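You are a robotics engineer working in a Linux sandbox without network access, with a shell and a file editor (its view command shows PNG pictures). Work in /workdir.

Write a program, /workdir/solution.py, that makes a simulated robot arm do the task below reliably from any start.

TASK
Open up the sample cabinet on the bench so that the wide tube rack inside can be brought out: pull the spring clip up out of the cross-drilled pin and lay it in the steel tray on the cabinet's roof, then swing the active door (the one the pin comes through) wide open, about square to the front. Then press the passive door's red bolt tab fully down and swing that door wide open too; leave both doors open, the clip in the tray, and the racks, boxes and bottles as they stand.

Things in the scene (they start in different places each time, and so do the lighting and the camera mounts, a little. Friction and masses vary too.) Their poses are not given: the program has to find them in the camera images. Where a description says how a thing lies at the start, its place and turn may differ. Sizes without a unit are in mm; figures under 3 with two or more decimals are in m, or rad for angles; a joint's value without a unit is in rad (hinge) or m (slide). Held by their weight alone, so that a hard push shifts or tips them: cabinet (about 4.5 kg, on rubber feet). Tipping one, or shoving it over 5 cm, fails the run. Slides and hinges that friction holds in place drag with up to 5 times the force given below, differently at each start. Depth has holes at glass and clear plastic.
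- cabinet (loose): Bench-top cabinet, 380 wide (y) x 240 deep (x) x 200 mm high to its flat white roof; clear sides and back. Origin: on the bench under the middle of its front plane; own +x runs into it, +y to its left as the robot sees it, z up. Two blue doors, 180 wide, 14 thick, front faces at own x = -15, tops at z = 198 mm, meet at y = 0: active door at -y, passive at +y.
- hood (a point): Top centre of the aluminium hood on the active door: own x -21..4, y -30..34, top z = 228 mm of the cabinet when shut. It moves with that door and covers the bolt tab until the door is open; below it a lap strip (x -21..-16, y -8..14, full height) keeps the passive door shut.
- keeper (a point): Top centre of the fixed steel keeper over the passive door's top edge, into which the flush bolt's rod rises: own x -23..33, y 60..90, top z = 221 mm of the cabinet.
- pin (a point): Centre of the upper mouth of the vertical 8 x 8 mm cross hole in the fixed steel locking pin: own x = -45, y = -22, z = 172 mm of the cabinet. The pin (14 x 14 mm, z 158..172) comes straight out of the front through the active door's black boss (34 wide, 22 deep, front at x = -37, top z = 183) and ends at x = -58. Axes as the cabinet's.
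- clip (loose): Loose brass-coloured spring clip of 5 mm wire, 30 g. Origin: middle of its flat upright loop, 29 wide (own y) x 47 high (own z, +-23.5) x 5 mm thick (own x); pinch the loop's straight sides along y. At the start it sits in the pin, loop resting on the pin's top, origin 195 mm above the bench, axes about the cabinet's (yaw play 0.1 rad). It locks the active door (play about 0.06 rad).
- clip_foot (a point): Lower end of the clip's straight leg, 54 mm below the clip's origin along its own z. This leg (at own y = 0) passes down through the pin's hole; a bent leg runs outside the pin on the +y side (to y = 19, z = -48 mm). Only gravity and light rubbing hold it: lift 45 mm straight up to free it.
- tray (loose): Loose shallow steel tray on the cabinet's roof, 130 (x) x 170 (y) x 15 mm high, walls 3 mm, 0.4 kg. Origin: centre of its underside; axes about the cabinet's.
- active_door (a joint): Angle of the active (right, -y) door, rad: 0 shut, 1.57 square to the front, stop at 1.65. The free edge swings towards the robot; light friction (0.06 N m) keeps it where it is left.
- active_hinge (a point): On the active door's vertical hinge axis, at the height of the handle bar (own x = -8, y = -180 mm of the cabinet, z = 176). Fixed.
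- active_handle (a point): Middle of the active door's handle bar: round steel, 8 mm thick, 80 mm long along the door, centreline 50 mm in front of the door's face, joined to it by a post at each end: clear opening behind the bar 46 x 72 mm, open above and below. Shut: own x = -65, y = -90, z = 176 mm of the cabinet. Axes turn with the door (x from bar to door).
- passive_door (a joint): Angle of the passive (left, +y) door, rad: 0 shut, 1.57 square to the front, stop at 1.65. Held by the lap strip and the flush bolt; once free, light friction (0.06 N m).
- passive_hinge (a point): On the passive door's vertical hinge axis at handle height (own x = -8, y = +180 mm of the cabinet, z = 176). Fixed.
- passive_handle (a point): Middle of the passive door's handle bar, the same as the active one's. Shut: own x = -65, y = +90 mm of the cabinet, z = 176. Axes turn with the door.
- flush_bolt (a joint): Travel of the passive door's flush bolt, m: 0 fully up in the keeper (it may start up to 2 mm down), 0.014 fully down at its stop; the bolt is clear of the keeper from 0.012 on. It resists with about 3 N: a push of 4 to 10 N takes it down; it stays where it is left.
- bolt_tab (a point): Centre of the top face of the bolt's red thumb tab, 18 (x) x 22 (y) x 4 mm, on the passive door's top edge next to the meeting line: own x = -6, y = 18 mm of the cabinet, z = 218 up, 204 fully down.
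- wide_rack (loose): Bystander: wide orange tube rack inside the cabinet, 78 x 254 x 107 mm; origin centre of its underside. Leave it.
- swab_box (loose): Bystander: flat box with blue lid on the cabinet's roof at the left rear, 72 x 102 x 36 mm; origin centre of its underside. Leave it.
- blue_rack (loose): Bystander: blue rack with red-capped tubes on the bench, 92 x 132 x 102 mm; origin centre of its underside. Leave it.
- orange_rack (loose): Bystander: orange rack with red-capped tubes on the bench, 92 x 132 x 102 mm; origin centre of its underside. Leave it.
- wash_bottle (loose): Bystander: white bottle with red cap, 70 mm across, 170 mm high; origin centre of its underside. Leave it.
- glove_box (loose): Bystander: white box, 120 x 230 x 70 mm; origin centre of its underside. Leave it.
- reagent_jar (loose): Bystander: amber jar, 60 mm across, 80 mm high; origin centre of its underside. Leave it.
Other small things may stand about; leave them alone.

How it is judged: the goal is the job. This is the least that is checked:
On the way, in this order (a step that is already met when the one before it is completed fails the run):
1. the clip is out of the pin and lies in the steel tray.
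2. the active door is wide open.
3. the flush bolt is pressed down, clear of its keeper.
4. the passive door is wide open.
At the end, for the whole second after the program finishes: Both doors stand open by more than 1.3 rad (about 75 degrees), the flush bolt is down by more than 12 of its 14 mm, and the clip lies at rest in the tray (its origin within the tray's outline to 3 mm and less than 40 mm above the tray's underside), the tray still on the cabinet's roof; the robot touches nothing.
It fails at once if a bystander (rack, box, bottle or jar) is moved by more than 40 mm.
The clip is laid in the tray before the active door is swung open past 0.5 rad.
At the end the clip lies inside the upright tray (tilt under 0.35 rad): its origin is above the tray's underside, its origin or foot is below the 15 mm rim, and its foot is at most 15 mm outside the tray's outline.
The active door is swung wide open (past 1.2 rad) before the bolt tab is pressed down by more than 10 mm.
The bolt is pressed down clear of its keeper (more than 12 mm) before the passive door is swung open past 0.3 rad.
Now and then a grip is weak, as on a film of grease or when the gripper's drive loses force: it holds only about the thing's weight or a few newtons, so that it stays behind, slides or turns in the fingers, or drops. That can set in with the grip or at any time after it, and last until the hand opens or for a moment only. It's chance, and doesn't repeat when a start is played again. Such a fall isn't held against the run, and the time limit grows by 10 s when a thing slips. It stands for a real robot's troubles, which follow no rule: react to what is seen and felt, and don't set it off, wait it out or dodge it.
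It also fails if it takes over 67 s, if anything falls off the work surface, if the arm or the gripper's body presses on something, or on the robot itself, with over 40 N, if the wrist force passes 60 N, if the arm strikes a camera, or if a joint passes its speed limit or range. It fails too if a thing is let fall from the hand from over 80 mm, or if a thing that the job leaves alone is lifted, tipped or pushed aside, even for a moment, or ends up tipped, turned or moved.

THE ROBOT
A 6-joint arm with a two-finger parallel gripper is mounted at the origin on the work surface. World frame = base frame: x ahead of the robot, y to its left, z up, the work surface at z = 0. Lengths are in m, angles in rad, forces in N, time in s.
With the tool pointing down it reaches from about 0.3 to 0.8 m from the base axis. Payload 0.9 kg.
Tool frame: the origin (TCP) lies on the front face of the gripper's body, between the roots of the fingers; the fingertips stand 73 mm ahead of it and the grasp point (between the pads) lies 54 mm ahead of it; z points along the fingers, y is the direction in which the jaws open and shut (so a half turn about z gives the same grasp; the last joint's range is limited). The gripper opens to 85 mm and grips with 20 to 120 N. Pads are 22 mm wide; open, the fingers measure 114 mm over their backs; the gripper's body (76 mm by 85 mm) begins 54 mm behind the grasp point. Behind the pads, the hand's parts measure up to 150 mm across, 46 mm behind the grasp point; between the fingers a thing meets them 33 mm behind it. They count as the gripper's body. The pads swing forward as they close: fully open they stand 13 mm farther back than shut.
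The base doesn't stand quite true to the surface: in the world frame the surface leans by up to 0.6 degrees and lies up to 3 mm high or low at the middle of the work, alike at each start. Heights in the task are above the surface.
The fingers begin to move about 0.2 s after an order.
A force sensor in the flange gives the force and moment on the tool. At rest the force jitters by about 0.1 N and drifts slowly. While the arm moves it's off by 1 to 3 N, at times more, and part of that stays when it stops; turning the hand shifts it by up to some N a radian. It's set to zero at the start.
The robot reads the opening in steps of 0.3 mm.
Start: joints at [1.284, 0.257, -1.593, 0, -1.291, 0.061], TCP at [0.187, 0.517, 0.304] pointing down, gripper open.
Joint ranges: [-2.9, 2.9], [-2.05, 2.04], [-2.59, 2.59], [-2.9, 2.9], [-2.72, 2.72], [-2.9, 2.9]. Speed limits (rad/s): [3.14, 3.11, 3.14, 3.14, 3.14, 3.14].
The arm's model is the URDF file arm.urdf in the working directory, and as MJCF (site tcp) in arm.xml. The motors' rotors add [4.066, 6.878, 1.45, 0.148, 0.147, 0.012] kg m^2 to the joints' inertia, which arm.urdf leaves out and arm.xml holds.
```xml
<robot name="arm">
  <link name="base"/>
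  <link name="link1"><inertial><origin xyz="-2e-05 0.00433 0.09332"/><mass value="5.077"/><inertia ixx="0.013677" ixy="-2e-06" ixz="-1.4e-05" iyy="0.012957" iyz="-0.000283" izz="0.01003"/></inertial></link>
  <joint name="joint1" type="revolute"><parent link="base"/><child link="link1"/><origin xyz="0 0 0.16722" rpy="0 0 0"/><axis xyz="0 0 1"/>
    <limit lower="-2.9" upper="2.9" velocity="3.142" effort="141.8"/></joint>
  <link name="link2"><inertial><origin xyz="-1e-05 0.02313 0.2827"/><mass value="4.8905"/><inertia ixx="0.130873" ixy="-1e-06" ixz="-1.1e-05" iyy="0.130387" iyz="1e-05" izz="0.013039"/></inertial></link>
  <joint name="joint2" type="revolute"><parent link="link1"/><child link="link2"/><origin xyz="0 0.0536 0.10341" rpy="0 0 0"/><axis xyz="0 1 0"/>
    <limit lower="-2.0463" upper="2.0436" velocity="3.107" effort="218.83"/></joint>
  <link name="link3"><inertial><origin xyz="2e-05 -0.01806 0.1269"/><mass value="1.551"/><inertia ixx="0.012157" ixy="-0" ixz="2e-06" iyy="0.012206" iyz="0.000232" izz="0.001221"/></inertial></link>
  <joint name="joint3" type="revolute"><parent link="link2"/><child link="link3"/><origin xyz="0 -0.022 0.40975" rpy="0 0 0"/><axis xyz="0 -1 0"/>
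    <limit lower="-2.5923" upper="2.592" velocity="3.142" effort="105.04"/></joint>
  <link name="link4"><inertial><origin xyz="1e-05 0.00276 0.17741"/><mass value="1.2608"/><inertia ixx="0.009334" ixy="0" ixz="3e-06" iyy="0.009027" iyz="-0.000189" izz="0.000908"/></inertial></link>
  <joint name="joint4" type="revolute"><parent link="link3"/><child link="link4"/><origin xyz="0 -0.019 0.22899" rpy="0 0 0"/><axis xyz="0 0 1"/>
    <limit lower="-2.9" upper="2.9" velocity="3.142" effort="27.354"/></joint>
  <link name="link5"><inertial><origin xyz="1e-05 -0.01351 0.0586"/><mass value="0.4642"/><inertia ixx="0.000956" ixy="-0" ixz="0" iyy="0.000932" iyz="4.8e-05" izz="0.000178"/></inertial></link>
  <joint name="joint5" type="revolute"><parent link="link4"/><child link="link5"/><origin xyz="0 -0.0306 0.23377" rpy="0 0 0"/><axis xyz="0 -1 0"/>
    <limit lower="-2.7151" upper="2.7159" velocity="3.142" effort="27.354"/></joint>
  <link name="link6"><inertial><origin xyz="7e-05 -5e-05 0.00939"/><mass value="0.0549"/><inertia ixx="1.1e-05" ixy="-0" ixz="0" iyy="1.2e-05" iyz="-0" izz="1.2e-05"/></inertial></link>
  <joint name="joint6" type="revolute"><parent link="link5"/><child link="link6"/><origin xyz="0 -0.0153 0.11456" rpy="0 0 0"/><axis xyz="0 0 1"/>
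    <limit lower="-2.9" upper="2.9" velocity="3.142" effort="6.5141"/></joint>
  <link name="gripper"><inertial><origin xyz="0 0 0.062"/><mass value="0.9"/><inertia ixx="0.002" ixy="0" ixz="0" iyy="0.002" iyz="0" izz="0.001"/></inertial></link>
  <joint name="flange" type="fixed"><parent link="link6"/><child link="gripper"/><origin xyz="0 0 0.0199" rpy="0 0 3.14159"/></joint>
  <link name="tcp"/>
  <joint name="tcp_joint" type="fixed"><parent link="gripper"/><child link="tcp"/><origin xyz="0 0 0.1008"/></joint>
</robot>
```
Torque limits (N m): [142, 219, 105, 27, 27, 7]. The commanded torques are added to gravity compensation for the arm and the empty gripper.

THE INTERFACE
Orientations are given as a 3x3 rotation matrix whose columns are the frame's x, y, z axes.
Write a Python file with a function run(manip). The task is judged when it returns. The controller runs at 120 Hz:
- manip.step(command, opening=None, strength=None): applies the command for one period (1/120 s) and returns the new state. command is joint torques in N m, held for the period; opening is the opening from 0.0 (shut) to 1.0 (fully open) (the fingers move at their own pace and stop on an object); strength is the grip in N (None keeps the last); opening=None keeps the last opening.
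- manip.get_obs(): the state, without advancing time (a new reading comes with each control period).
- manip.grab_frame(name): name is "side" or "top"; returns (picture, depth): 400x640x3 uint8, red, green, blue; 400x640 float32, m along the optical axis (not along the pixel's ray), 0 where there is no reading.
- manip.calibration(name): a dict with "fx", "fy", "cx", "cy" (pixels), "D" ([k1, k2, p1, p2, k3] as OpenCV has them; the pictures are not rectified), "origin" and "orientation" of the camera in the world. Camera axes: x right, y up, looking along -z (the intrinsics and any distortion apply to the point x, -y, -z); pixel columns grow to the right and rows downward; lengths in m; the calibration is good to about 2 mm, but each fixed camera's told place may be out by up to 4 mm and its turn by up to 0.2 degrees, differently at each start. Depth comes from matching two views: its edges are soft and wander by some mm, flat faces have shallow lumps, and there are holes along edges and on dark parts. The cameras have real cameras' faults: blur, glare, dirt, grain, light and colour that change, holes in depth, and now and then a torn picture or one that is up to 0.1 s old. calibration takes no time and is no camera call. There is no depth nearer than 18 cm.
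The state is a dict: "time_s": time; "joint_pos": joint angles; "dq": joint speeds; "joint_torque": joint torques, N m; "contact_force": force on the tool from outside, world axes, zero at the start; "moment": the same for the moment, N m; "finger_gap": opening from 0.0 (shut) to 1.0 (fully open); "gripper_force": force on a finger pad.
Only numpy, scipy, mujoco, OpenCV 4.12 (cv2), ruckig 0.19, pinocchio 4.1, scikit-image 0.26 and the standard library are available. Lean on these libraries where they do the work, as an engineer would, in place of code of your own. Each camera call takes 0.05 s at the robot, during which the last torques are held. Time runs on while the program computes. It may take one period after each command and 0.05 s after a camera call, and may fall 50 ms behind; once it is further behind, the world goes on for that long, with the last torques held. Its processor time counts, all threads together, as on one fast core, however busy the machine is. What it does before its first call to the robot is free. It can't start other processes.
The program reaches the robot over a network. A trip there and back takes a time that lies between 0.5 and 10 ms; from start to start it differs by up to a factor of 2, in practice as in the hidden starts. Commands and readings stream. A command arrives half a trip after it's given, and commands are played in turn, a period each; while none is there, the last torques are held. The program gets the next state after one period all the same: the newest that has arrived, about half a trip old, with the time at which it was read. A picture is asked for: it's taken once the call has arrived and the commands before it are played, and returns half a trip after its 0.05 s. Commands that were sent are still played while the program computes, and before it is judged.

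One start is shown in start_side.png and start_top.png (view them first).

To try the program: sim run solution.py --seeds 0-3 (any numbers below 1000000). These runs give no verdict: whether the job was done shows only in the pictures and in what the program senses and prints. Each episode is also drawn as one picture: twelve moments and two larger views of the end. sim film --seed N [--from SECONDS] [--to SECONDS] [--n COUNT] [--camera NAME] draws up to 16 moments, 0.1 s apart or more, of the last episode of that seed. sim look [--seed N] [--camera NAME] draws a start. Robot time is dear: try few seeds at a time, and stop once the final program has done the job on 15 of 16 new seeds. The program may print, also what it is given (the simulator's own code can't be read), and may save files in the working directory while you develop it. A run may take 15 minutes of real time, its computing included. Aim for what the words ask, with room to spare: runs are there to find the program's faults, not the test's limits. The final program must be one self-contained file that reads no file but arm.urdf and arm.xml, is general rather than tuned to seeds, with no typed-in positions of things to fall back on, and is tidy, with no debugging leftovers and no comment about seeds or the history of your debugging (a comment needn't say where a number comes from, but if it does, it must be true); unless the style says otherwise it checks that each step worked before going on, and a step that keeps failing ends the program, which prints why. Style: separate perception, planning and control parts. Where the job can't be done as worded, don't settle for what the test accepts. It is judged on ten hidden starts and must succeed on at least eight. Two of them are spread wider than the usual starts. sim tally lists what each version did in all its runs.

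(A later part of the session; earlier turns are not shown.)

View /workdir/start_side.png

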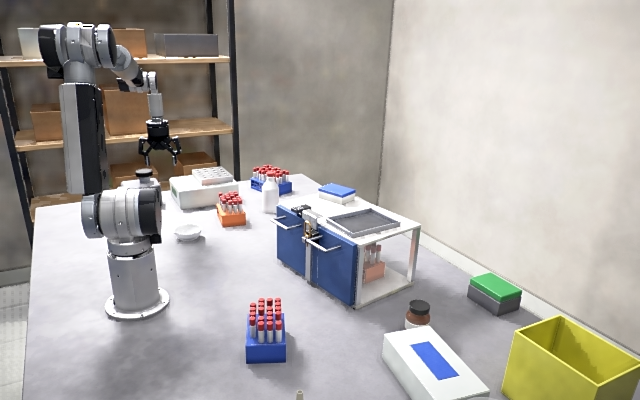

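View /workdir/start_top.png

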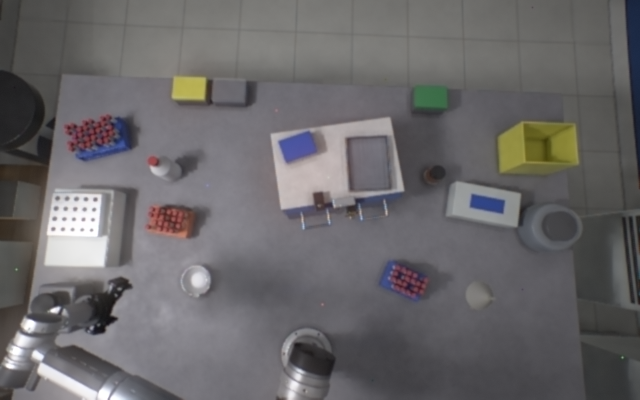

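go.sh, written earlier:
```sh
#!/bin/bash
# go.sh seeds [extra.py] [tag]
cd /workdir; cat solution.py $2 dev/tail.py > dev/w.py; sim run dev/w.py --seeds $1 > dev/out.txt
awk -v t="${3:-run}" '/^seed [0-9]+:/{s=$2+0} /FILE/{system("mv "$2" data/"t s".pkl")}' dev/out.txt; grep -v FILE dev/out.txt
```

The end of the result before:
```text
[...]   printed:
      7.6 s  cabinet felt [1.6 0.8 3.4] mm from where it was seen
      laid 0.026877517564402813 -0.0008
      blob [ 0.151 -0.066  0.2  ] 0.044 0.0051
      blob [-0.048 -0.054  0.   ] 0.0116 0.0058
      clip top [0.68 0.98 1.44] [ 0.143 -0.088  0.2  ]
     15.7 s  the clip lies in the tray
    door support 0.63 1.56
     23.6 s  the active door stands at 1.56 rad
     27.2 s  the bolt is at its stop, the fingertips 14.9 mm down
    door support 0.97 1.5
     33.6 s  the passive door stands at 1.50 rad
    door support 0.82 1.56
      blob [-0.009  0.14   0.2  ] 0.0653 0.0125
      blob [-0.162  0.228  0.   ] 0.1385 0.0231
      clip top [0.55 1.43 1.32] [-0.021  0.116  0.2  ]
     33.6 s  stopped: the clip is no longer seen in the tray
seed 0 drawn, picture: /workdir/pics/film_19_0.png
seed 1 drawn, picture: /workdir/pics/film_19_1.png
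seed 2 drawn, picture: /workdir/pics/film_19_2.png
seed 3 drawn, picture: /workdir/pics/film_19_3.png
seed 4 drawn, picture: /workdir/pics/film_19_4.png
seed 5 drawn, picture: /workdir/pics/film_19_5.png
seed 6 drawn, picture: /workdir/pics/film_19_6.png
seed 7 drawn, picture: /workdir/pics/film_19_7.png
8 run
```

```bash
cd /workdir; cat > dev/ed.py <<'E'
class Ed:
    def __enter__(s): s.s=open('solution.py').read();return s
    def __call__(s,a,b):
        assert s.s.count(a)==1,a
        s.s=s.s.replace(a,b)
    def __exit__(s,t,*a):
        if t is None: open('solution.py','w').write(s.s)
E
PYTHONPATH=dev python - <<'E'
from ed import Ed
with Ed() as rep:
    rep('''    def sample(self''','''    def warmth(self):
        """Red against blue at each pixel: high on brass, low on the doors."""
        red, blue = self.colour[..., 0], self.colour[..., 2]
        return (red - blue) / (red + blue + 40)

    def sample(self''')
    rep('''    def warmth(view):
        red, blue = view.colour[..., 0], view.colour[..., 2]
        return (red - blue) / (red + blue + 40)

''','')
    rep('''    gained = warmth(now) - warmth(before)
    gained -= cv2.blur(gained, (41, 41))
''','''    gained = np.minimum(fine_detail(now.warmth() - before.warmth()), fine_detail(now.warmth()).clip(0))
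''')
    rep('''def clip_outline''','''def fine_detail(image):
    """An image of values within +-0.5 less its local median: thin things stay, plain edges go."""
    return image - (np.float32(cv2.medianBlur(np.uint8(np.clip(image * 255 + 128.5, 0, 255)), 25)) - 128) / 255


def clip_outline''')
    rep('''    heights = top.sample(top.points()[..., 2] - cabinet[2, 3],
                         np.array([apply(cabinet @ door.swing(angle), edge) for angle in angles]))
    support = np.nan_to_num(np.exp(-((heights - DOOR_TOP) / 0.015) ** 2)).mean(axis=1)
''','''    edges = np.array([apply(cabinet @ door.swing(angle), edge) for angle in angles])
    heights, warmth = top.sample(top.points()[..., 2] - cabinet[2, 3], edges), top.sample(top.warmth(), edges)
    level = np.nan_to_num(np.exp(-((heights - DOOR_TOP) / 0.015) ** 2))
    blue = np.clip((np.median(warmth) - warmth) / 0.2, 0, 1)
    support = (level + blue).mean(axis=1)
''')
    rep('support.max() < 0.2','support.max() < 0.3')
    rep("the one at which depth shows the most of the door's top edge","the one at which depth and colour show the most of the door's top edge")
E
cat > dev/t.py <<'E'
import sys;sys.path[:0]=['.','dev']
from ov import *
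for s in range(8):
    d,V=load(f'run{s}');print('==',s)
    for i in (1,3):
        for door in (ACTIVE,PASSIVE): measure_door(V[i][0],d['seen'],door)
    for a,b in((0,1),(0,3),(1,3),(1,0)):
        for c in (0,1): find_lying_clip(V[a][c],V[b][c],d['seen'])
E
python dev/t.py | grep -v blob | sed 's/door support/D/;s/clip//' | tr -s ' ' | tr '\n' '|' | sed 's/==/\n/g;s/| top/\n   top/g'
cat > dev/forces.py <<'E'
import sys,pickle,numpy as np
from scipy import ndimage as ni
sys.path.insert(0,'.')
from solution import Model
M=Model()
for n in sys.argv[1:]:
    d=pickle.load(open(f'data/{n}.pkl','rb'));L=d['log'];g=lambda k:np.array([l[k] for l in L])
    gap,gf,t=g('finger_gap')*85,g('gripper_force'),g('time_s');o=n
    for s, in ni.find_objects(ni.label((gap>2)&(gap<29.5))[0]):
        if s.stop-s.start>100:
            s=slice(s.start+40,s.stop-30)
            e=[np.linalg.norm((M.hand(a['joint_pos'])-M.hand(b['target']))[:3,3]) for a,b in zip(L[s],L[s][1:])]
            o+=' | t%.0f gap %.1f-%.1f grip %.0f-%.0f err %.1f'%(t[s][0],gap[s].min(),gap[s].max(),gf[s].min(),gf[s].max(),max(e)*1e3)
    print(o)
E
echo; python dev/forces.py run{0..7}
```

```text

 0|D 1.46 0.0|D 0.75 0.02|D 1.59 1.54|D 1.29 1.52
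   top [0.71 1.48 1.44] [ 0.111 -0.074 0.2 ]| side [0.72 2.85 1.2 ] [ 0.105 -0.09 0.2 ]
   top [0.71 1.48 1.44] [ 0.111 -0.074 0.2 ]| side [0.72 2.86 1.2 ] [ 0.105 -0.09 0.2 ]
   top [0.48 0.82 5.04] [-0.178 0.258 0. ]| side [0.67 4.66 2.88] [-0.032 0.146 0. ]
   top [0.41 0.39 4.68] [-0.032 0.024 0. ]| side [0.22 0.1 1.56] [-0.304 0.198 0. ]|
 1|D 1.87 0.0|D 1.48 0.04|D 1.75 1.52|D 1.48 1.52
   top [0.69 1.29 1.2 ] [ 0.117 -0.052 0.2 ]| side [0.71 4.2 1.08] [ 0.103 -0.078 0.2 ]
   top [0.69 1.29 1.2 ] [ 0.117 -0.052 0.2 ]| side [0.72 4.24 1.08] [ 0.103 -0.078 0.2 ]
   top [0.51 1.66 4.68] [-0.162 0.23 0. ]| side [0.19 0.88 2.64] [-0.086 0.148 0. ]
   top [0.51 0.98 4.68] [-0.02 0. 0. ]| side [0.25 0.28 0.6 ] [-0.288 -0.192 0. ]|
 2|D 1.76 0.0|D 1.26 0.0|D 1.73 1.52|D 1.55 1.52
   top [0.73 1.68 1.44] [ 0.123 -0.064 0.2 ]| side [0.68 1.43 1.44] [ 0.117 -0.066 0.2 ]
   top [0.73 1.71 1.44] [ 0.123 -0.064 0.2 ]| side [0.65 4.36 2.76] [-0.026 0.062 0. ]
   top [0.49 1.61 1.8 ] [-0.172 0.162 0. ]| side [0.65 4.37 2.76] [-0.026 0.062 0. ]
   top [0.51 0.77 1.68] [-0.024 -0.068 0. ]| side [0.08 0.03 2.28] [-0.09 -0.186 0. ]|
 3|D 1.81 0.0|D 1.17 0.04|D 1.86 1.52|D 1.7 1.54
   top [0.69 1.21 1.56] [ 0.131 -0.062 0.2 ]| side [0.71 1.81 1.56] [ 0.119 -0.078 0.2 ]
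   top [0.69 1.18 1.56] [ 0.131 -0.062 0.2 ]| side [0.72 1.76 1.2 ] [ 0.119 -0.078 0.2 ]
   top [0.52 1.82 4.68] [-0.178 0.234 0. ]| side [0.42 0.74 1.08] [-0.003 0.03 0.2 ]
   top [0.56 1.39 4.68] [-0.026 0.002 0. ]| side [0.14 0.1 1.8 ] [-0.18 -0.254 0. ]|
 4|D 1.59 0.02|D 1.16 0.02|D 1.57 1.54|D 1.72 1.52
   top [0.7 1.47 1.56] [ 0.139 -0.078 0.2 ]| side [0.76 3.21 1.2 ] [ 0.139 -0.076 0.2 ]
   top [0.7 1.47 1.56] [ 0.139 -0.078 0.2 ]| side [0.76 3.24 1.2 ] [ 0.139 -0.076 0.2 ]
   top [0.49 1.65 4.92] [-0.162 0.246 0. ]| side [0.58 1.96 5.04] [0.001 0.112 0.2 ]
   top [0.51 0.89 1.56] [-0.022 -0.044 0. ]| side [0.28 0.3 1.44] [0.039 0.094 0.2 ]|
 5|D 1.83 0.0|D 0.96 0.02|D 1.14 1.56|D 1.61 1.48
   top [0.69 1.52 1.08] [ 0.121 -0.068 0.2 ]| side [0.68 2.34 1.44] [ 0.121 -0.064 0.2 ]
   top [0.7 1.56 1.08] [ 0.121 -0.068 0.2 ]| side [0.68 2.36 1.44] [ 0.121 -0.062 0.2 ]
   top [0.51 1.61 3.84] [-0.144 0.264 0. ]| side [0.39 0.45 0.84] [-0.025 0.104 0.2 ]
   top [0.51 1.02 4.68] [-0.022 0.034 0. ]| side [0.07 0.03 1.2 ] [0.033 0.108 0.2 ]|
 6|D 1.58 0.0|D 1.1 0.02|D 1.64 1.56|D 1.7 1.5
   top [0.72 1.67 1.56] [ 0.131 -0.066 0.2 ]| side [0.78 3.48 1.2 ] [ 0.135 -0.068 0.2 ]
   top [0.72 1.67 1.56] [ 0.131 -0.066 0.2 ]| side [0.78 3.46 1.2 ] [ 0.135 -0.066 0.2 ]
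   top [0.51 1.72 6. ] [-0.206 0.222 0. ]| side [0.44 0.86 4.68] [-0.001 -0.138 0.2 ]
   top [0.53 0.95 4.92] [-0.028 0.02 0. ]| side [0.35 0.29 1.32] [0.031 0.098 0.2 ]|
 7|D 1.69 0.02|D 1.16 0.06|D 1.71 1.56|D 1.79 1.5
   top [0.64 0.89 1.44] [ 0.143 -0.088 0.2 ]| side [0.67 1.09 1.44] [ 0.143 -0.08 0.2 ]
   top [0.64 0.9 1.44] [ 0.143 -0.088 0.2 ]| side [0.67 1.08 1.44] [ 0.143 -0.08 0.2 ]
   top [0.54 1.87 0.24] [-0.19 0.224 0. ]| side [0.5 0.58 2.04] [0.013 0.09 0.2 ]
   top [0.55 1.5 4.68] [-0.022 0.02 0. ]| side [0.1 0.04 4.8 ] [-0.17 0.258 0. ]|
run0 | t10 gap 26.9-26.9 grip 39-39 err 0.6 | t19 gap 6.3-6.3 grip 39-40 err 1.0 | t29 gap 6.3-6.3 grip 40-40 err 1.8
run1 | t11 gap 26.9-26.9 grip 39-39 err 0.7 | t20 gap 6.3-6.3 grip 39-40 err 0.8 | t31 gap 6.3-6.3 grip 39-41 err 2.1
run2 | t10 gap 26.9-26.9 grip 39-39 err 0.6 | t20 gap 6.3-6.3 grip 39-40 err 0.9 | t31 gap 6.3-6.3 grip 39-41 err 1.8
run3 | t10 gap 26.9-26.9 grip 39-39 err 0.6 | t19 gap 6.3-6.3 grip 39-40 err 1.1 | t30 gap 6.3-6.3 grip 39-41 err 2.0
run4 | t10 gap 26.9-26.9 grip 40-40 err 0.6 | t19 gap 6.3-6.3 grip 40-40 err 0.8 | t30 gap 6.3-6.3 grip 40-41 err 1.9
run5 | t10 gap 26.9-26.9 grip 39-39 err 0.6 | t18 gap 6.3-6.3 grip 40-40 err 1.1 | t29 gap 6.3-6.3 grip 40-40 err 2.3
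run6 | t10 gap 26.9-26.9 grip 39-39 err 0.6 | t19 gap 6.3-6.3 grip 39-40 err 1.7 | t30 gap 6.3-6.3 grip 39-41 err 2.0
run7 | t10 gap 26.9-26.9 grip 39-39 err 0.6 | t19 gap 6.3-6.3 grip 39-40 err 1.4 | t30 gap 6.3-6.3 grip 39-40 err 1.7
```

```bash
cd /workdir; python dev/tr.py run5 28.2 31.8 14
PYTHONPATH=dev python - <<'E'
from ed import Ed
with Ed() as rep:
    rep('''def find_lying_clip(before, now, cabinet):
    """Where brass has appeared on the roof or the bench: a pose in the cabinet's frame, on the
    surface under the clip's loop and with x towards its foot. None if there is none."""''','''def find_lying_clip(before, now, cabinet, surfaces):
    """Where brass has appeared on level surfaces (x range, y range, z): a pose in the cabinet's
    frame, on the surface under the clip's loop and with x towards its foot. None if nowhere."""''')
    a=rep.s.index('    for grid in (level_grid');b=rep.s.index('        world = apply(cabinet, grid + [0')
    rep(rep.s[a:b],'    for surface in surfaces:\n        grid = level_grid(*surface, cell)\n')
    rep('''
FINGER_LENGTH,''','''ROOF = ((0, CABINET_DEPTH), (-CABINET_WIDTH / 2, CABINET_WIDTH / 2), ROOF_Z)
BENCH_IN_FRONT = ((-0.32, DOOR_FACE_X), (-0.32, 0.28), 0.0)

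FINGER_LENGTH,''')
    rep('def locate_clip(self, views):','def locate_clip(self, views, *surfaces):')
    rep('now, self.seen_cabinet)','now, self.seen_cabinet, surfaces)')
    rep('            clip = self.locate_clip(views)','            clip = self.locate_clip(views, ROOF, BENCH_IN_FRONT)')
    rep('        clip = self.locate_clip(views)\n','        around_tray = self.tray[:2, 3:] + np.array([-1, 1]) * TRAY_SIZE.max() / 2\n        clip = self.locate_clip(views, (*around_tray, ROOF_Z))\n')
    rep('best > 0.4','best > 0.45')
E
cat > dev/drop.py <<'E'

# test harness only: open the fingers once during the carry to exercise the recovery
_send0=Arm._send;_st={'n':0,'done':False};_draw=Job.draw_clip
def _send1(a,t):
    if not _st['done'] and a.opening==0 and a.state['gripper_force']>20 and a.gap>.02:
        _st['n']+=1
        if _st['n']>_st['at']*120: _st['done']=True;_st['k']=40
    if _st.get('k',0)>0:
        _st['k']-=1;o=a.opening;a.opening=.031/.085;_send0(a,t);a.opening=o
    else: _send0(a,t)
Arm._send=_send1
def _d(j):
    if 'at' not in _st:
        _st['at']=np.random.default_rng(int(j.cameras[0].frame[0,3]*1e7)).uniform(.25,1.5);print('DROP AT',_st['at'])
    _draw(j)
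Job.draw_clip=_d
Job.run=lambda j:(j.survey(),j.feel_cabinet(),j.stow_clip())
E
dev/go.sh 10-15 dev/drop.py drop
```

```text
28.20 [-61.0  90.0 165.2] [-0.1 -0.0  0.1] F [-2.6 -0.6 -1.7] g 30.0 0
28.32 [-60.9  90.1 165.0] [ 0.0 -0.1 -0.2] F [-2.7 -1.0 -1.3] g 30.0 0
28.43 [-60.9  90.1 165.0] [ 0.0 -0.1 -0.2] F [-2.8 -0.7 -1.0] g 30.0 0
28.55 [-60.9  90.1 165.0] [ 0.0 -0.1 -0.2] F [-3.0 -0.9 -1.3] g 18.1 0
28.67 [-61.3  90.0 164.8] [ 0.4 -0.0 -0.0] F [-17.2   0.7   5.2] g 6.3 40
28.78 [-61.5  90.1 164.7] [ 0.5  0.0  0.0] F [-6.4 -2.0  3.3] g 6.3 40
28.90 [-65.6  92.4 164.8] [-0.1  0.5 -0.0] F [-2.5 -4.8  0.6] g 6.3 40
29.02 [-74.3  98.7 164.8] [ 0.4  0.3 -0.1] F [-2.0 -3.3  1.8] g 6.3 40
29.13 [-82.2 105.7 164.9] [ 0.5  0.4 -0.2] F [-2.5 -3.8  1.9] g 6.3 40
29.25 [-89.3 113.4 165.0] [ 0.5  0.5 -0.2] F [-3.0 -2.1  4.0] g 6.3 40
29.37 [-95.7 121.8 165.0] [ 0.7  0.5 -0.3] F [-4.6 -3.8  5.1] g 6.3 40
29.48 [-101.0  130.5  165.1] [ 0.6  0.9 -0.3] F [-3.9 -2.5  5.8] g 6.3 40
29.60 [-105.5  140.0  165.1] [ 0.8  0.9 -0.4] F [-3.3 -2.6  6.7] g 6.3 40
29.72 [-109.1  149.9  165.2] [ 0.9  0.9 -0.4] F [-5.2 -3.1  5.7] g 6.3 40
29.83 [-111.7  160.1  165.2] [ 1.0  0.9 -0.5] F [-5.4 -2.3  7.4] g 6.3 40
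29.95 [-113.2  170.5  165.2] [ 1.2  0.9 -0.5] F [-3.5 -0.9  7.8] g 6.3 40
30.07 [-113.7  181.0  165.2] [ 1.3  0.9 -0.5] F [-4.6 -0.8  8.5] g 6.3 40
30.18 [-113.1  191.5  165.3] [ 1.4  0.9 -0.5] F [-3.4  1.0  8.3] g 6.3 40
30.30 [-111.3  202.1  165.3] [ 1.4  0.6 -0.6] F [-3.5  0.7  8.5] g 6.3 40
30.42 [-108.6  212.2  165.3] [ 1.5  0.6 -0.6] F [-4.7  1.3  8.7] g 6.3 40
30.53 [-104.8  222.2  165.3] [ 1.5  0.4 -0.6] F [-3.4  2.3  8.7] g 6.3 40
30.65 [-101.3  229.5  165.3] [ 1.7  0.5 -0.5] F [-2.2  4.1  9.8] g 6.3 40
30.77 [-100.7  230.4  165.3] [ 1.6  0.6 -0.5] F [-4.8  3.8  9.5] g 6.3 40
30.88 [-100.7  230.4  165.3] [ 1.6  0.6 -0.5] F [-4.7  3.8  9.5] g 6.3 40
31.00 [-99.9 230.6 164.9] [ 0.8  0.4 -0.2] F [ 4.0  1.0 -1.3] g 12.2 0
31.12 [-99.2 231.0 164.8] [ 0.1 -0.0 -0.0] F [ 4.3  1.2 -0.8] g 29.1 0
31.23 [-98.8 232.6 169.5] [-0.3  0.0 -0.3] F [ 4.4 -1.5 -3.2] g 30.0 0
31.35 [-98.9 241.9 195.2] [-0.4 -0.6 -2.2] F [ 6.8  0.8 -1.4] g 30.0 0
31.47 [-99.3 254.0 227.9] [-0.2 -0.7 -2.1] F [ 4.9  0.7 -2.7] g 30.0 0
31.58 [-99.6 264.8 257.4] [-0.2 -0.5 -1.6] F [ 3.5  0.4 -0.9] g 30.0 0
31.70 [-99.7 268.5 267.7] [-0.2  0.1  0.0] F [ 4.5  1.3 -1.7] g 30.0 0
seed 10: ran (17.31 s, 0.25 s of it while the program computed)
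  peaks (forces smoothed over 0.04 s; joint_speed as a share of its limit): {'wrist_N': 6.88, 'joint_speed': 0.62}
  printed:
      7.5 s  cabinet felt [-0.4  0.6  5.3] mm from where it was seen
    DROP AT 1.4476782261289667
      laid 0.0 -0.0008
      blob [ 0.146 -0.05   0.2  ] 0.0941 0.0117
      blob [-0.042 -0.074  0.   ] 0.0023 0.0038
      clip top [0.73 1.95 1.44] [ 0.14  -0.074  0.2  ]
     15.5 s  the clip lies in the tray
seed 11: ran (18.3 s, 0.35 s of it while the program computed)
  peaks (forces smoothed over 0.04 s; joint_speed as a share of its limit): {'wrist_N': 5.15, 'joint_speed': 0.67}
  printed:
      8.2 s  cabinet felt [5.9 0.8 1.1] mm from where it was seen
    DROP AT 0.41123386680867224
      laid 0.027815105386416863 -0.0008
      blob [ 0.11  -0.094  0.2  ] 0.0321 0.0044
      blob [-0.078  0.242  0.   ] 0.0044 0.0021
      clip top [0.64 0.78 1.44] [ 0.104 -0.116  0.2  ]
     16.5 s  the clip lies in the tray
seed 12: ran (17.34 s, 0.29 s of it while the program computed)
  peaks (forces smoothed over 0.04 s; joint_speed as a share of its limit): {'wrist_N': 5.89, 'joint_speed': 0.64}
  printed:
      7.7 s  cabinet felt [ 0.3 -1.9  1. ] mm from where it was seen
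    DROP AT 1.328115966022308
      laid 0.0 -0.001
      blob [ 0.136 -0.052  0.2  ] 0.0552 0.0074
      blob [-0.042  0.178  0.   ] 0.0011 0.0045
      clip top [0.69 1.32 1.68] [ 0.134 -0.08   0.2  ]
     15.5 s  the clip lies in the tray
seed 13: ran (17.34 s, 0.24 s of it while the program computed)
  peaks (forces smoothed over 0.04 s; joint_speed as a share of its limit): {'wrist_N': 6.62, 'joint_speed': 0.61}
  printed:
      7.7 s  cabinet felt [-1.4 -2.3  0.7] mm from where it was seen
    DROP AT 1.320349829221743
      laid 0.0 -0.0008
      blob [ 0.114 -0.066  0.2  ] 0.0646 0.0075
      blob [-0.126 -0.29   0.   ] 0.0054 0.0038
      clip top [0.7  1.35 1.56] [ 0.11  -0.092  0.2  ]
     15.6 s  the clip lies in the tray
seed 14: ran (26.92 s, 0.69 s of it while the program computed)
  peaks (forces smoothed over 0.04 s; joint_speed as a share of its limit): {'wrist_N': 6.36, 'joint_speed': 0.73}
  printed:
      8.1 s  cabinet felt [ 2.  -4.2  1.2] mm from where it was seen
    DROP AT 0.3518816109862263
     12.4 s  the clip is not in the fingers
      blob [0.148 0.034 0.2  ] 0.0034 0.0009
      blob [-0.048 -0.048  0.   ] 0.0332 0.0023
      clip top [0.4  0.56 5.16] [-0.056 -0.03   0.   ]
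      blob [ 0.234 -0.154  0.2  ] 0.0015 0.0008
      blob [-0.178 -0.086  0.   ] 0.0022 0.0011
      clip side [0.15 0.11 2.04] [-0.188 -0.07   0.   ]
      laid 0.026564988290398127 -0.0007
      blob [ 0.098 -0.068  0.2  ] 0.0189 0.0024
      blob [-0.092  0.228  0.   ] 0.0039 0.0041
      clip top [0.45 0.36 1.2 ] [ 0.092 -0.096  0.2  ]
      blob [ 0.094 -0.086  0.2  ] 0.1489 0.0194
      blob [-0.032  0.08   0.   ] 0.0024 0.0012
      clip side [0.78 3.4  1.08] [ 0.088 -0.106  0.2  ]
     25.0 s  the clip lies in the tray
seed 15: ran (17.93 s, 1.34 s of it while the program computed)
  peaks (forces smoothed over 0.04 s; joint_speed as a share of its limit): {'wrist_N': 6.51, 'joint_speed': 0.66}
  printed:
      8.0 s  cabinet felt [ 2.6 -2.1 -1.9] mm from where it was seen
    DROP AT 0.8968037202062961
     12.0 s  the clip is not in the fingers
      blob [0.006 0.1   0.2  ] 0.0011 0.0005
      blob [-0.054  0.022  0.   ] 0.0203 0.0028
      clip top [0.3  0.52 1.08] [-0.062 -0.012  0.   ]
      blob [0.198 0.078 0.2  ] 0.0015 0.0008
      blob [-0.038 -0.016  0.   ] 0.1811 0.0163
      clip side [0.74 3.72 1.56] [-0.036 -0.036  0.   ]
     13.7 s  picking the clip up at [-0.036 -0.036  0.   ] of the cabinet
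     13.7 s  the clip lies where the hand cannot get at it
      blob [0.016 0.116 0.2  ] 0.0011 0.0005
      blob [-0.054  0.022  0.   ] 0.0217 0.0029
      clip top [0.3  0.53 1.44] [-0.06  -0.006  0.   ]
      blob [ 0.186 -0.074  0.2  ] 0.0008 0.0003
      blob [-0.038 -0.016  0.   ] 0.1819 0.0164
      clip side [0.75 3.76 1.56] [-0.036 -0.036  0.   ]
     14.4 s  picking the clip up at [-0.036 -0.036  0.   ] of the cabinet
     14.4 s  the clip lies where the hand cannot get at it
      blob [0.01  0.104 0.2  ] 0.0014 0.0005
      blob [-0.054  0.022  0.   ] 0.0208 0.0028
      clip top [0.29 0.51 1.44] [-0.06  -0.008  0.   ]
      blob [ 0.186 -0.068  0.2  ] 0.0008 0.0004
      blob [-0.038 -0.016  0.   ] 0.1803 0.0163
      clip side [0.75 3.71 1.56] [-0.036 -0.036  0.   ]
     15.2 s  picking the clip up at [-0.036 -0.036  0.   ] of the cabinet
     15.2 s  the clip lies where the hand cannot get at it
      blob [0.008 0.1   0.2  ] 0.0017 0.0006
      blob [-0.054  0.022  0.   ] 0.0224 0.0028
      clip top [0.3  0.53 1.44] [-0.06  -0.008  0.   ]
      blob [ 0.184 -0.086  0.2  ] 0.0009 0.0003
      blob [-0.038 -0.016  0.   ] 0.1818 0.0163
      clip side [0.75 3.72 1.56] [-0.036 -0.036  0.   ]
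     15.9 s  stopped: could not get the clip into the tray in 4 attempts
seed 10 drawn, picture: /workdir/pics/film_25_10.png
seed 11 drawn, picture: /workdir/pics/film_25_11.png
seed 12 drawn, picture: /workdir/pics/film_25_12.png
seed 13 drawn, picture: /workdir/pics/film_25_13.png
seed 14 drawn, picture: /workdir/pics/film_25_14.png
seed 15 drawn, picture: /workdir/pics/film_25_15.png
6 run
```

```bash
cd /workdir; python dev/ov.py drop14:1 drop14:2 drop15:1
```

View /workdir/pics/a.png

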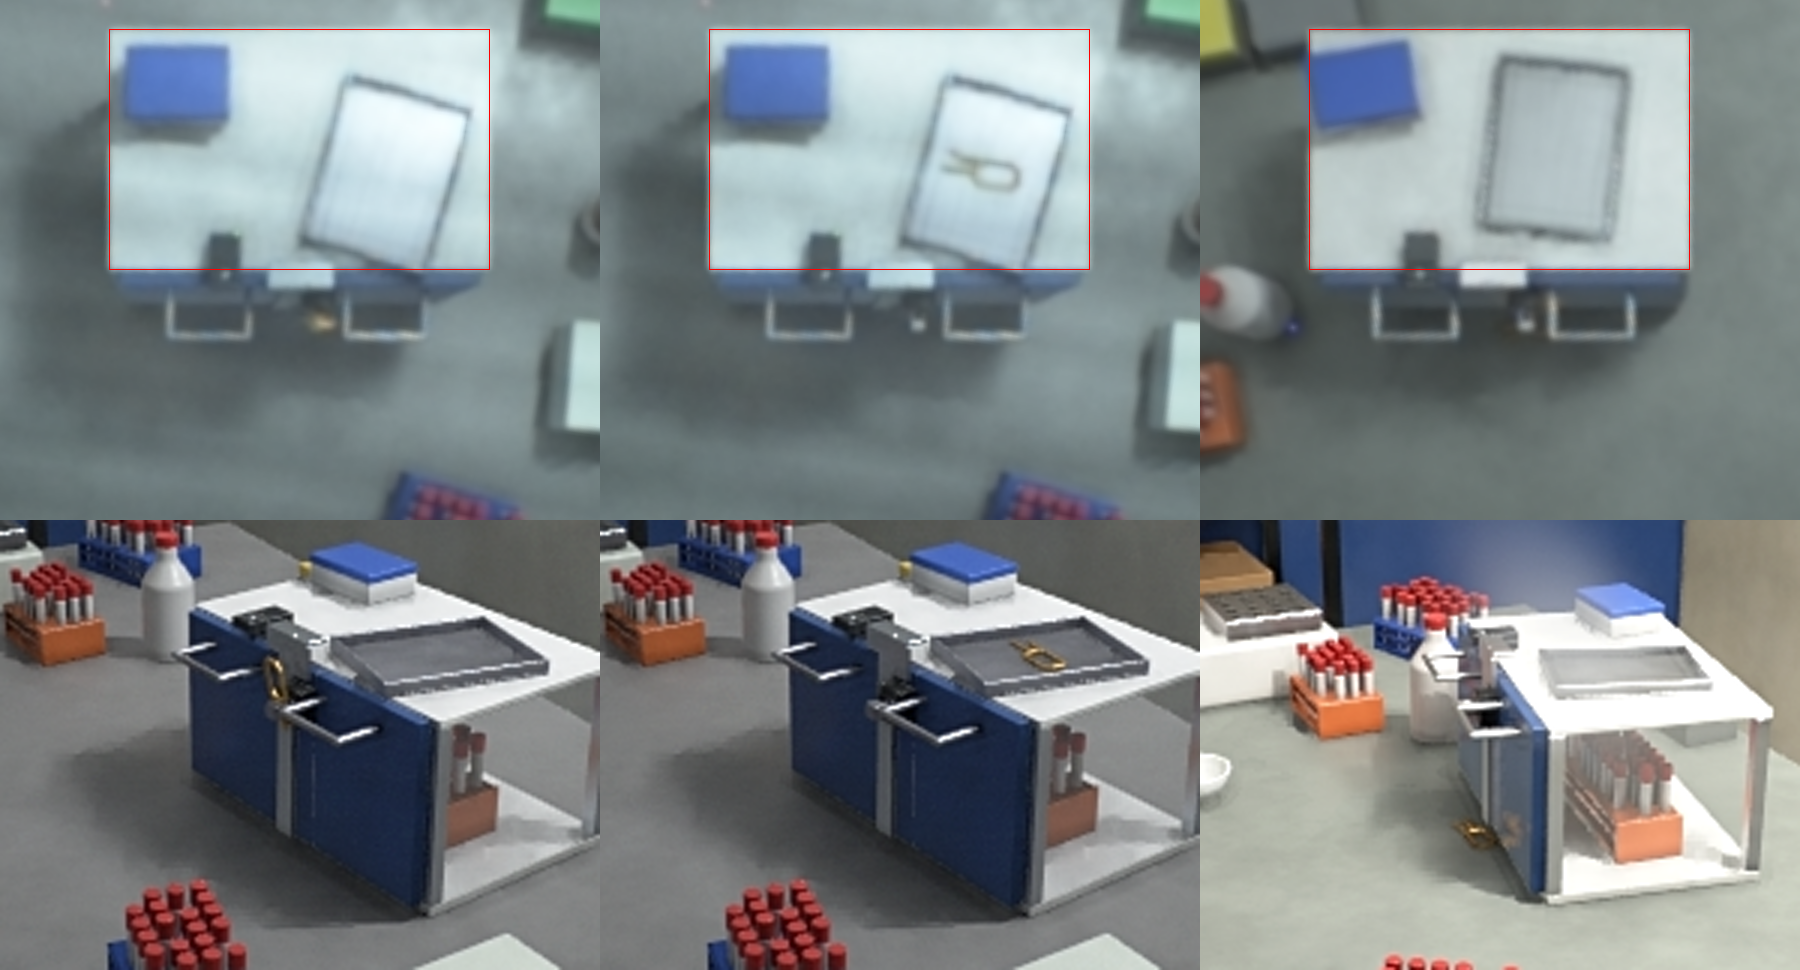

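```bash
cd /workdir; PYTHONPATH=dev python - <<'E'
from ed import Ed
with Ed() as rep:
    rep('''def find_tray(''','''def align_side_view(side, cabinet):
    """The cabinet's pose as the side camera has it, given the pose as the top camera has it."""
    roof = apply(cabinet, level_grid((0.02, CABINET_DEPTH - 0.02), (-0.17, 0.17), ROOF_Z, 0.01))
    rise = np.nanpercentile(side.sample(side.points()[..., 2], roof) - roof[..., 2], 30)
    aligned = pose([0, 0, np.nan_to_num(rise)]) @ cabinet
    for search in (0.024, 0.012):
        aligned = fit_roof_edges(side, aligned, search, may_turn=False)
    return aligned


def find_tray(''')
    rep('def fit_roof_edges(top, cabinet, search):','def fit_roof_edges(view, cabinet, search, may_turn=True):')
    rep('red = top.sample(top.colour[..., 0]','red = view.sample(view.colour[..., 0]')
    rep('np.cross(spots, outward)[:, 2],','may_turn * np.cross(spots, outward)[:, 2],')
    rep('cabinet @ pose([x, y, 0], z=turn)','cabinet @ pose([x, y, 0], z=may_turn * turn)')
    rep('''[[CLIP_LEG, 0], [x, 0], [0.6 * x, -y], [-0.7 * x, -y], [-x, 0],
                     [-0.7 * x, y], [0.034, y], [0.046, 0.017]]''','''[[CLIP_LEG, 0], [x, 0], [x, -y / 2], [0.7 * x, -y], [-0.7 * x, -y], [-x, -y / 2], [-x, y / 2],
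                     [-0.7 * x, y], [0.7 * x, y], [0.030, 0.009], [0.048, 0.019]]''')
    a=rep.s.index('def find_lying_clip');b=rep.s.index('        blobs = cv2.Gauss')
    rep(rep.s[a:b],'''def new_brass(before, now, cabinet):
    """A function of points in the cabinet's frame: how much brass has appeared there in a view.
    The arm and the clip's place in the pin are blanked."""
    gained = np.minimum(fine_detail(now.warmth() - before.warmth()), fine_detail(now.warmth()).clip(0))
    tall = np.fmax(before.points()[..., 2], now.points()[..., 2]) > cabinet[2, 3] + ROOF_Z + 0.06
    gained[ndimage.maximum_filter(tall, 15)] = 0
    ends = apply(cabinet, CLIP_IN_PIN + [[0, 0, CLIP_LOOP / 2], [0, 0, -CLIP_LEG]])
    cv2.line(gained, *np.int32(now.camera.project(ends)).T.tolist(), 0, 13)
    return lambda points: now.sample(gained, apply(cabinet, points))


def find_lying_clip(sightings, surfaces):
    """The clip on level surfaces (x range, y range, z), from each camera's new_brass: a pose in the
    cabinet's frame, on the surface under the loop and with x towards the foot. None if nowhere."""
    cell, size, play = 0.002, 65, 20
    spots = []
    for surface in surfaces:
        grid = level_grid(*surface, cell)
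        brass = sum(sighting(grid + [0, 0, CLIP_WIRE - 0.001]) for sighting in sightings)
''')
    rep('now.camera.name, np.round([best','np.round([best')
    rep('''        for before, now in zip(self.first_views, views):
            clip = find_lying_clip(before, now, self.seen_cabinet, surfaces)
            if clip is not None:
                return clip
        return None
''','''        sightings = list(map(new_brass, self.first_views, views, (self.seen_cabinet, self.side_cabinet)))
        return find_lying_clip(sightings, surfaces)
''')
    rep('''        self.cabinet = None ''','''        self.side_cabinet = None  # as the side camera has it
        self.cabinet = None ''')
    rep('''        self.tray = find_tray(''','''        self.side_cabinet = align_side_view(self.first_views[1], self.seen_cabinet)
        self.tray = find_tray(''')
E
cat > dev/t.py <<'E'
import sys;sys.path[:0]=['.','dev']
from ov import *
for n,i in [(f'run{s}',1) for s in range(8)]+[(f'drop{s}',1) for s in range(10,16)]+[('drop14',2)]:
    d,V=load(n);sc=align_side_view(V[0][1],d['seen']);print('==',n,(within(d['cab'],sc[:3,3])*1e3).round())
    S=[new_brass(V[0][0],V[i][0],d['seen']),new_brass(V[0][1],V[i][1],sc)]
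    for k in (S[:1],S[1:],S): find_lying_clip(k,(ROOF,BENCH_IN_FRONT))
E
python dev/t.py | grep -v blob | sed 's/clip//' | tr -s ' ' | tr '\n' '|' | sed 's/==/\n/g'
```

```text

 run0 [ -4. -10. 0.]| [0.72 1.49 1.44] [ 0.112 -0.074 0.2 ]| [0.72 2.83 1.44] [ 0.11 -0.074 0.2 ]| [0.76 4.32 1.44] [ 0.11 -0.074 0.2 ]|
 run1 [-3. -4. -4.]| [0.7 1.3 1.44] [ 0.116 -0.052 0.2 ]| [0.71 4.23 1.08] [ 0.114 -0.054 0.2 ]| [0.74 5.51 1.44] [ 0.114 -0.052 0.2 ]|
 run2 [-8. 5. 3.]| [0.73 1.69 1.44] [ 0.124 -0.064 0.2 ]| [0.68 1.43 1.44] [ 0.128 -0.07 0.2 ]| [0.77 2.95 1.44] [ 0.126 -0.068 0.2 ]|
 run3 [ 2. -2. -4.]| [0.69 1.22 1.44] [ 0.13 -0.062 0.2 ]| [0.73 1.88 1.44] [ 0.128 -0.062 0.2 ]| [0.79 3.07 1.44] [ 0.128 -0.062 0.2 ]|
 run4 [-11. -16. 4.]| [0.71 1.48 1.44] [ 0.138 -0.078 0.2 ]| [0.76 3.16 1.44] [ 0.136 -0.08 0.2 ]| [0.79 4.62 1.44] [ 0.136 -0.08 0.2 ]|
 run5 [-12. -5. 5.]| [0.7 1.53 1.44] [ 0.12 -0.068 0.2 ]| [0.68 2.33 1.44] [ 0.124 -0.072 0.2 ]| [0.73 3.79 1.44] [ 0.122 -0.07 0.2 ]|
 run6 [-4. -3. 2.]| [0.72 1.67 1.56] [ 0.132 -0.066 0.2 ]| [0.78 3.48 1.44] [ 0.132 -0.068 0.2 ]| [0.8 5.11 1.44] [ 0.132 -0.066 0.2 ]|
 run7 [-11. 1. -0.]| [0.65 0.9 1.44] [ 0.144 -0.088 0.2 ]| [0.67 1.08 1.44] [ 0.15 -0.088 0.2 ]| [0.72 1.89 1.44] [ 0.148 -0.088 0.2 ]|
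 drop10 [-8. -9. 6.]| [0.73 1.96 1.44] [ 0.14 -0.074 0.2 ]| [0.74 3.27 1.44] [ 0.142 -0.07 0.2 ]| [0.77 5.22 1.44] [ 0.14 -0.074 0.2 ]|
 drop11 [ -5. -18. 4.]| [0.64 0.78 1.44] [ 0.104 -0.116 0.2 ]| [0.78 2.81 1.44] [ 0.104 -0.104 0.2 ]| [0.8 3.41 1.44] [ 0.104 -0.106 0.2 ]|
 drop12 [-12. -23. 3.]| [0.69 1.33 1.68] [ 0.134 -0.08 0.2 ]| [0.76 3.39 1.32] [ 0.134 -0.064 0.2 ]| [0.75 4.31 1.56] [ 0.132 -0.068 0.2 ]|
 drop13 [-3. 0. -2.]| [0.71 1.37 1.56] [ 0.11 -0.092 0.2 ]| [0.76 3.56 1.56] [ 0.112 -0.088 0.2 ]| [0.79 4.91 1.56] [ 0.11 -0.09 0.2 ]|
 drop14 [-9. -4. -1.]| [0.25 0.15 5.52] [-0.074 -0.04 0. ]| [0.15 0.12 1.8 ] [-0.18 -0.06 0. ]| [0.2 0.15 5.76] [-0.074 -0.038 0. ]|
 drop15 [ -4. -22. -1.]| [0.35 0.28 1.8 ] [-0.048 -0.006 0. ]| [0.74 3.71 1.56] [-0.034 -0.004 0. ]| [0.73 3.79 1.56] [-0.034 -0.006 0. ]|
 drop14 [-9. -4. -1.]| [0.45 0.37 1.2 ] [ 0.092 -0.096 0.2 ]| [0.78 3.38 1.44] [ 0.096 -0.096 0.2 ]| [0.79 3.73 1.44] [ 0.096 -0.096 0.2 ]|
```

```bash
cd /workdir; PYTHONPATH=dev python - <<'E'
from ed import Ed
with Ed() as rep:
    rep('gap = min(FULL_OPENING, 0.05 + 0.045 * abs(skew))','gap = min(FULL_OPENING, 0.056 + 0.04 * abs(skew))')
    rep('''def lying_grasps(''','''def sliding_stroke(clip):
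    """Start and end hand poses that draw a clip away from the foot of the doors with the edge of
    the shut fingertips. The hand leans in under the handles and straightens on the way out."""
    x, y = min(clip[0, 3], DOOR_FACE_X - 0.028), clip[1, 3]
    return [pose([x - out, y, CLIP_WIRE], y=-lean) @ downward([PAD_WIDTH / 2, 0, 0])
            for out, lean in ((0, 0.52), (0.085, 0.2))]


def lying_grasps(''')
    rep('''        else:
            raise StepFailed("the clip lies where the hand cannot get at it")
''','''        else:
            return self.slide_clip_out(clip)
''')
    rep('''    def set_clip_down(''','''    def slide_clip_out(self, clip):
        arm, run_in = self.arm, 0.14
        start, end = (self.cabinet @ hand for hand in sliding_stroke(clip))
        outside = raised(end, run_in)
        if clip[2, 3] > 0 or not arm.model.reaches(arm.target, [outside, start, end]):
            raise StepFailed("the clip lies where the hand cannot get at it")
        self.report("sliding the clip away from the doors")
        arm.set_gap(0)
        self.travel(outside)
        try:
            self.approach(raised(start, 0.012))
            arm.touch(DOWN, 0.022)
            arm.move(raised(end, arm.goal[2, 3] - start[2, 3] - 0.0008), 0.08, arm.force_over(25))
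        finally:
            arm.move(outside, speed=0.3)

    def set_clip_down(''')
    rep('''        clip = None
        for _ in range(ATTEMPTS):''','''        clip = views = None
        for _ in range(CLIP_ATTEMPTS):''')
    rep('into the tray in {ATTEMPTS}','into the tray in {CLIP_ATTEMPTS}')
    rep('ATTEMPTS = 4\n','ATTEMPTS, CLIP_ATTEMPTS = 4, 6\n')
E
sed -i 's/uniform(.25,1.5)/uniform(.55,1.2)/' dev/drop.py; dev/go.sh 15-20 dev/drop.py drop | grep -v 'blob\|drawn'
```

```text
seed 15: stopped at 56.33 s: the program stopped with an error, or used up its computing time (56.33 s, 1.02 s of it while the program computed)
  peaks (forces smoothed over 0.04 s; joint_speed as a share of its limit): {'wrist_N': 15.77, 'joint_speed': 0.7}
  printed:
    Traceback (most recent call last):
      File "/workdir/dev/w.py", line 867, in run
    OSError: [Errno 27] File too large
      8.0 s  cabinet felt [ 2.5 -2.1 -1.8] mm from where it was seen
    DROP AT 0.8863379345072739
     12.0 s  the clip is not in the fingers
      clip [0.65 2.33 4.8 ] [-0.302 -0.072  0.   ]
     13.8 s  picking the clip up at [-0.302 -0.072  0.   ] of the cabinet
      picked 0.0015626463700234192 0.056 [-0.302  -0.0719  0.0029] [[-1.0, -0.09, 0.0], [-0.0, -0.0, -1.0]]
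     20.5 s  the clip is not in the fingers
      clip [0.65 2.25 4.8 ] [-0.302 -0.072  0.   ]
     22.2 s  picking the clip up at [-0.302 -0.072  0.   ] of the cabinet
      picked 0.0015626463700234192 0.056 [-0.302  -0.0719  0.0029] [[-1.0, -0.09, 0.0], [-0.0, -0.0, -1.0]]
     28.9 s  the clip is not in the fingers
      clip [0.65 2.29 4.8 ] [-0.302 -0.072  0.   ]
     30.6 s  picking the clip up at [-0.302 -0.072  0.   ] of the cabinet
      picked 0.0015626463700234192 0.056 [-0.302  -0.0719  0.0029] [[-1.0, -0.09, 0.0], [-0.0, -0.0, -1.0]]
     37.3 s  the clip is not in the fingers
      clip [0.65 2.28 4.8 ] [-0.302 -0.072  0.   ]
     39.0 s  picking the clip up at [-0.302 -0.072  0.   ] of the cabinet
      picked 0.0015626463700234192 0.056 [-0.302  -0.0719  0.0029] [[-1.0, -0.09, 0.0], [-0.0, -0.0, -1.0]]
     45.7 s  the clip is not in the fingers
      clip [0.65 2.23 4.8 ] [-0.302 -0.072  0.   ]
     47.5 s  picking the clip up at [-0.302 -0.072  0.   ] of the cabinet
      picked 0.0015626463700234192 0.056 [-0.302  -0.0719  0.0029] [[-1.0, -0.09, 0.0], [-0.0, -0.0, -1.0]]
     54.1 s  the clip is not in the fingers
      clip [0.65 2.2  4.8 ] [-0.302 -0.072  0.   ]
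     55.9 s  stopped: could not get the clip into the tray in 6 attempts
seed 16: ran (15.6 s, 0.29 s of it while the program computed)
  peaks (forces smoothed over 0.04 s; joint_speed as a share of its limit): {'wrist_N': 6.99, 'joint_speed': 0.66}
  printed:
      7.6 s  cabinet felt [1.5 3.6 5.7] mm from where it was seen
    DROP AT 1.08314590078333
     11.8 s  the clip is not in the fingers
      clip [0.67 4.23 2.76] [ 0.078 -0.032  0.2  ]
     13.8 s  the clip lies in the tray
seed 17: ran (15.8 s, 0.27 s of it while the program computed)
  peaks (forces smoothed over 0.04 s; joint_speed as a share of its limit): {'wrist_N': 7.7, 'joint_speed': 0.64}
  printed:
      8.0 s  cabinet felt [ 5.  -4.9  5.5] mm from where it was seen
    DROP AT 1.0293037996708008
     12.1 s  the clip is not in the fingers
      clip [0.7  5.41 2.64] [ 0.086 -0.048  0.2  ]
     14.0 s  the clip lies in the tray
seed 18: ran (15.5 s, 0.38 s of it while the program computed)
  peaks (forces smoothed over 0.04 s; joint_speed as a share of its limit): {'wrist_N': 5.18, 'joint_speed': 0.63}
  printed:
      7.5 s  cabinet felt [-0.9 -2.7  9.7] mm from where it was seen
    DROP AT 1.1157863243109913
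     11.7 s  the clip is not in the fingers
      clip [0.72 3.98 1.92] [ 0.08  -0.086  0.2  ]
     13.6 s  the clip lies in the tray
seed 19: ran (15.56 s, 0.4 s of it while the program computed)
  peaks (forces smoothed over 0.04 s; joint_speed as a share of its limit): {'wrist_N': 5.31, 'joint_speed': 0.65}
  printed:
      7.8 s  cabinet felt [-0.1 -4.9  3.9] mm from where it was seen
    DROP AT 0.9580306021072957
     11.8 s  the clip is not in the fingers
      clip [0.66 4.61 2.4 ] [ 0.078 -0.064  0.2  ]
     13.7 s  the clip lies in the tray
seed 20: ran (16.34 s, 0.28 s of it while the program computed)
  peaks (forces smoothed over 0.04 s; joint_speed as a share of its limit): {'wrist_N': 7.01, 'joint_speed': 0.64}
  printed:
      8.3 s  cabinet felt [ 3.   2.  -7.2] mm from where it was seen
    DROP AT 1.0739006015272403
     12.6 s  the clip is not in the fingers
      clip [0.72 5.3  2.64] [ 0.098 -0.052  0.2  ]
     14.6 s  the clip lies in the tray
6 run
mv: missing destination file operand after 'data/drop15.pkl'
Try 'mv --help' for more information.
```

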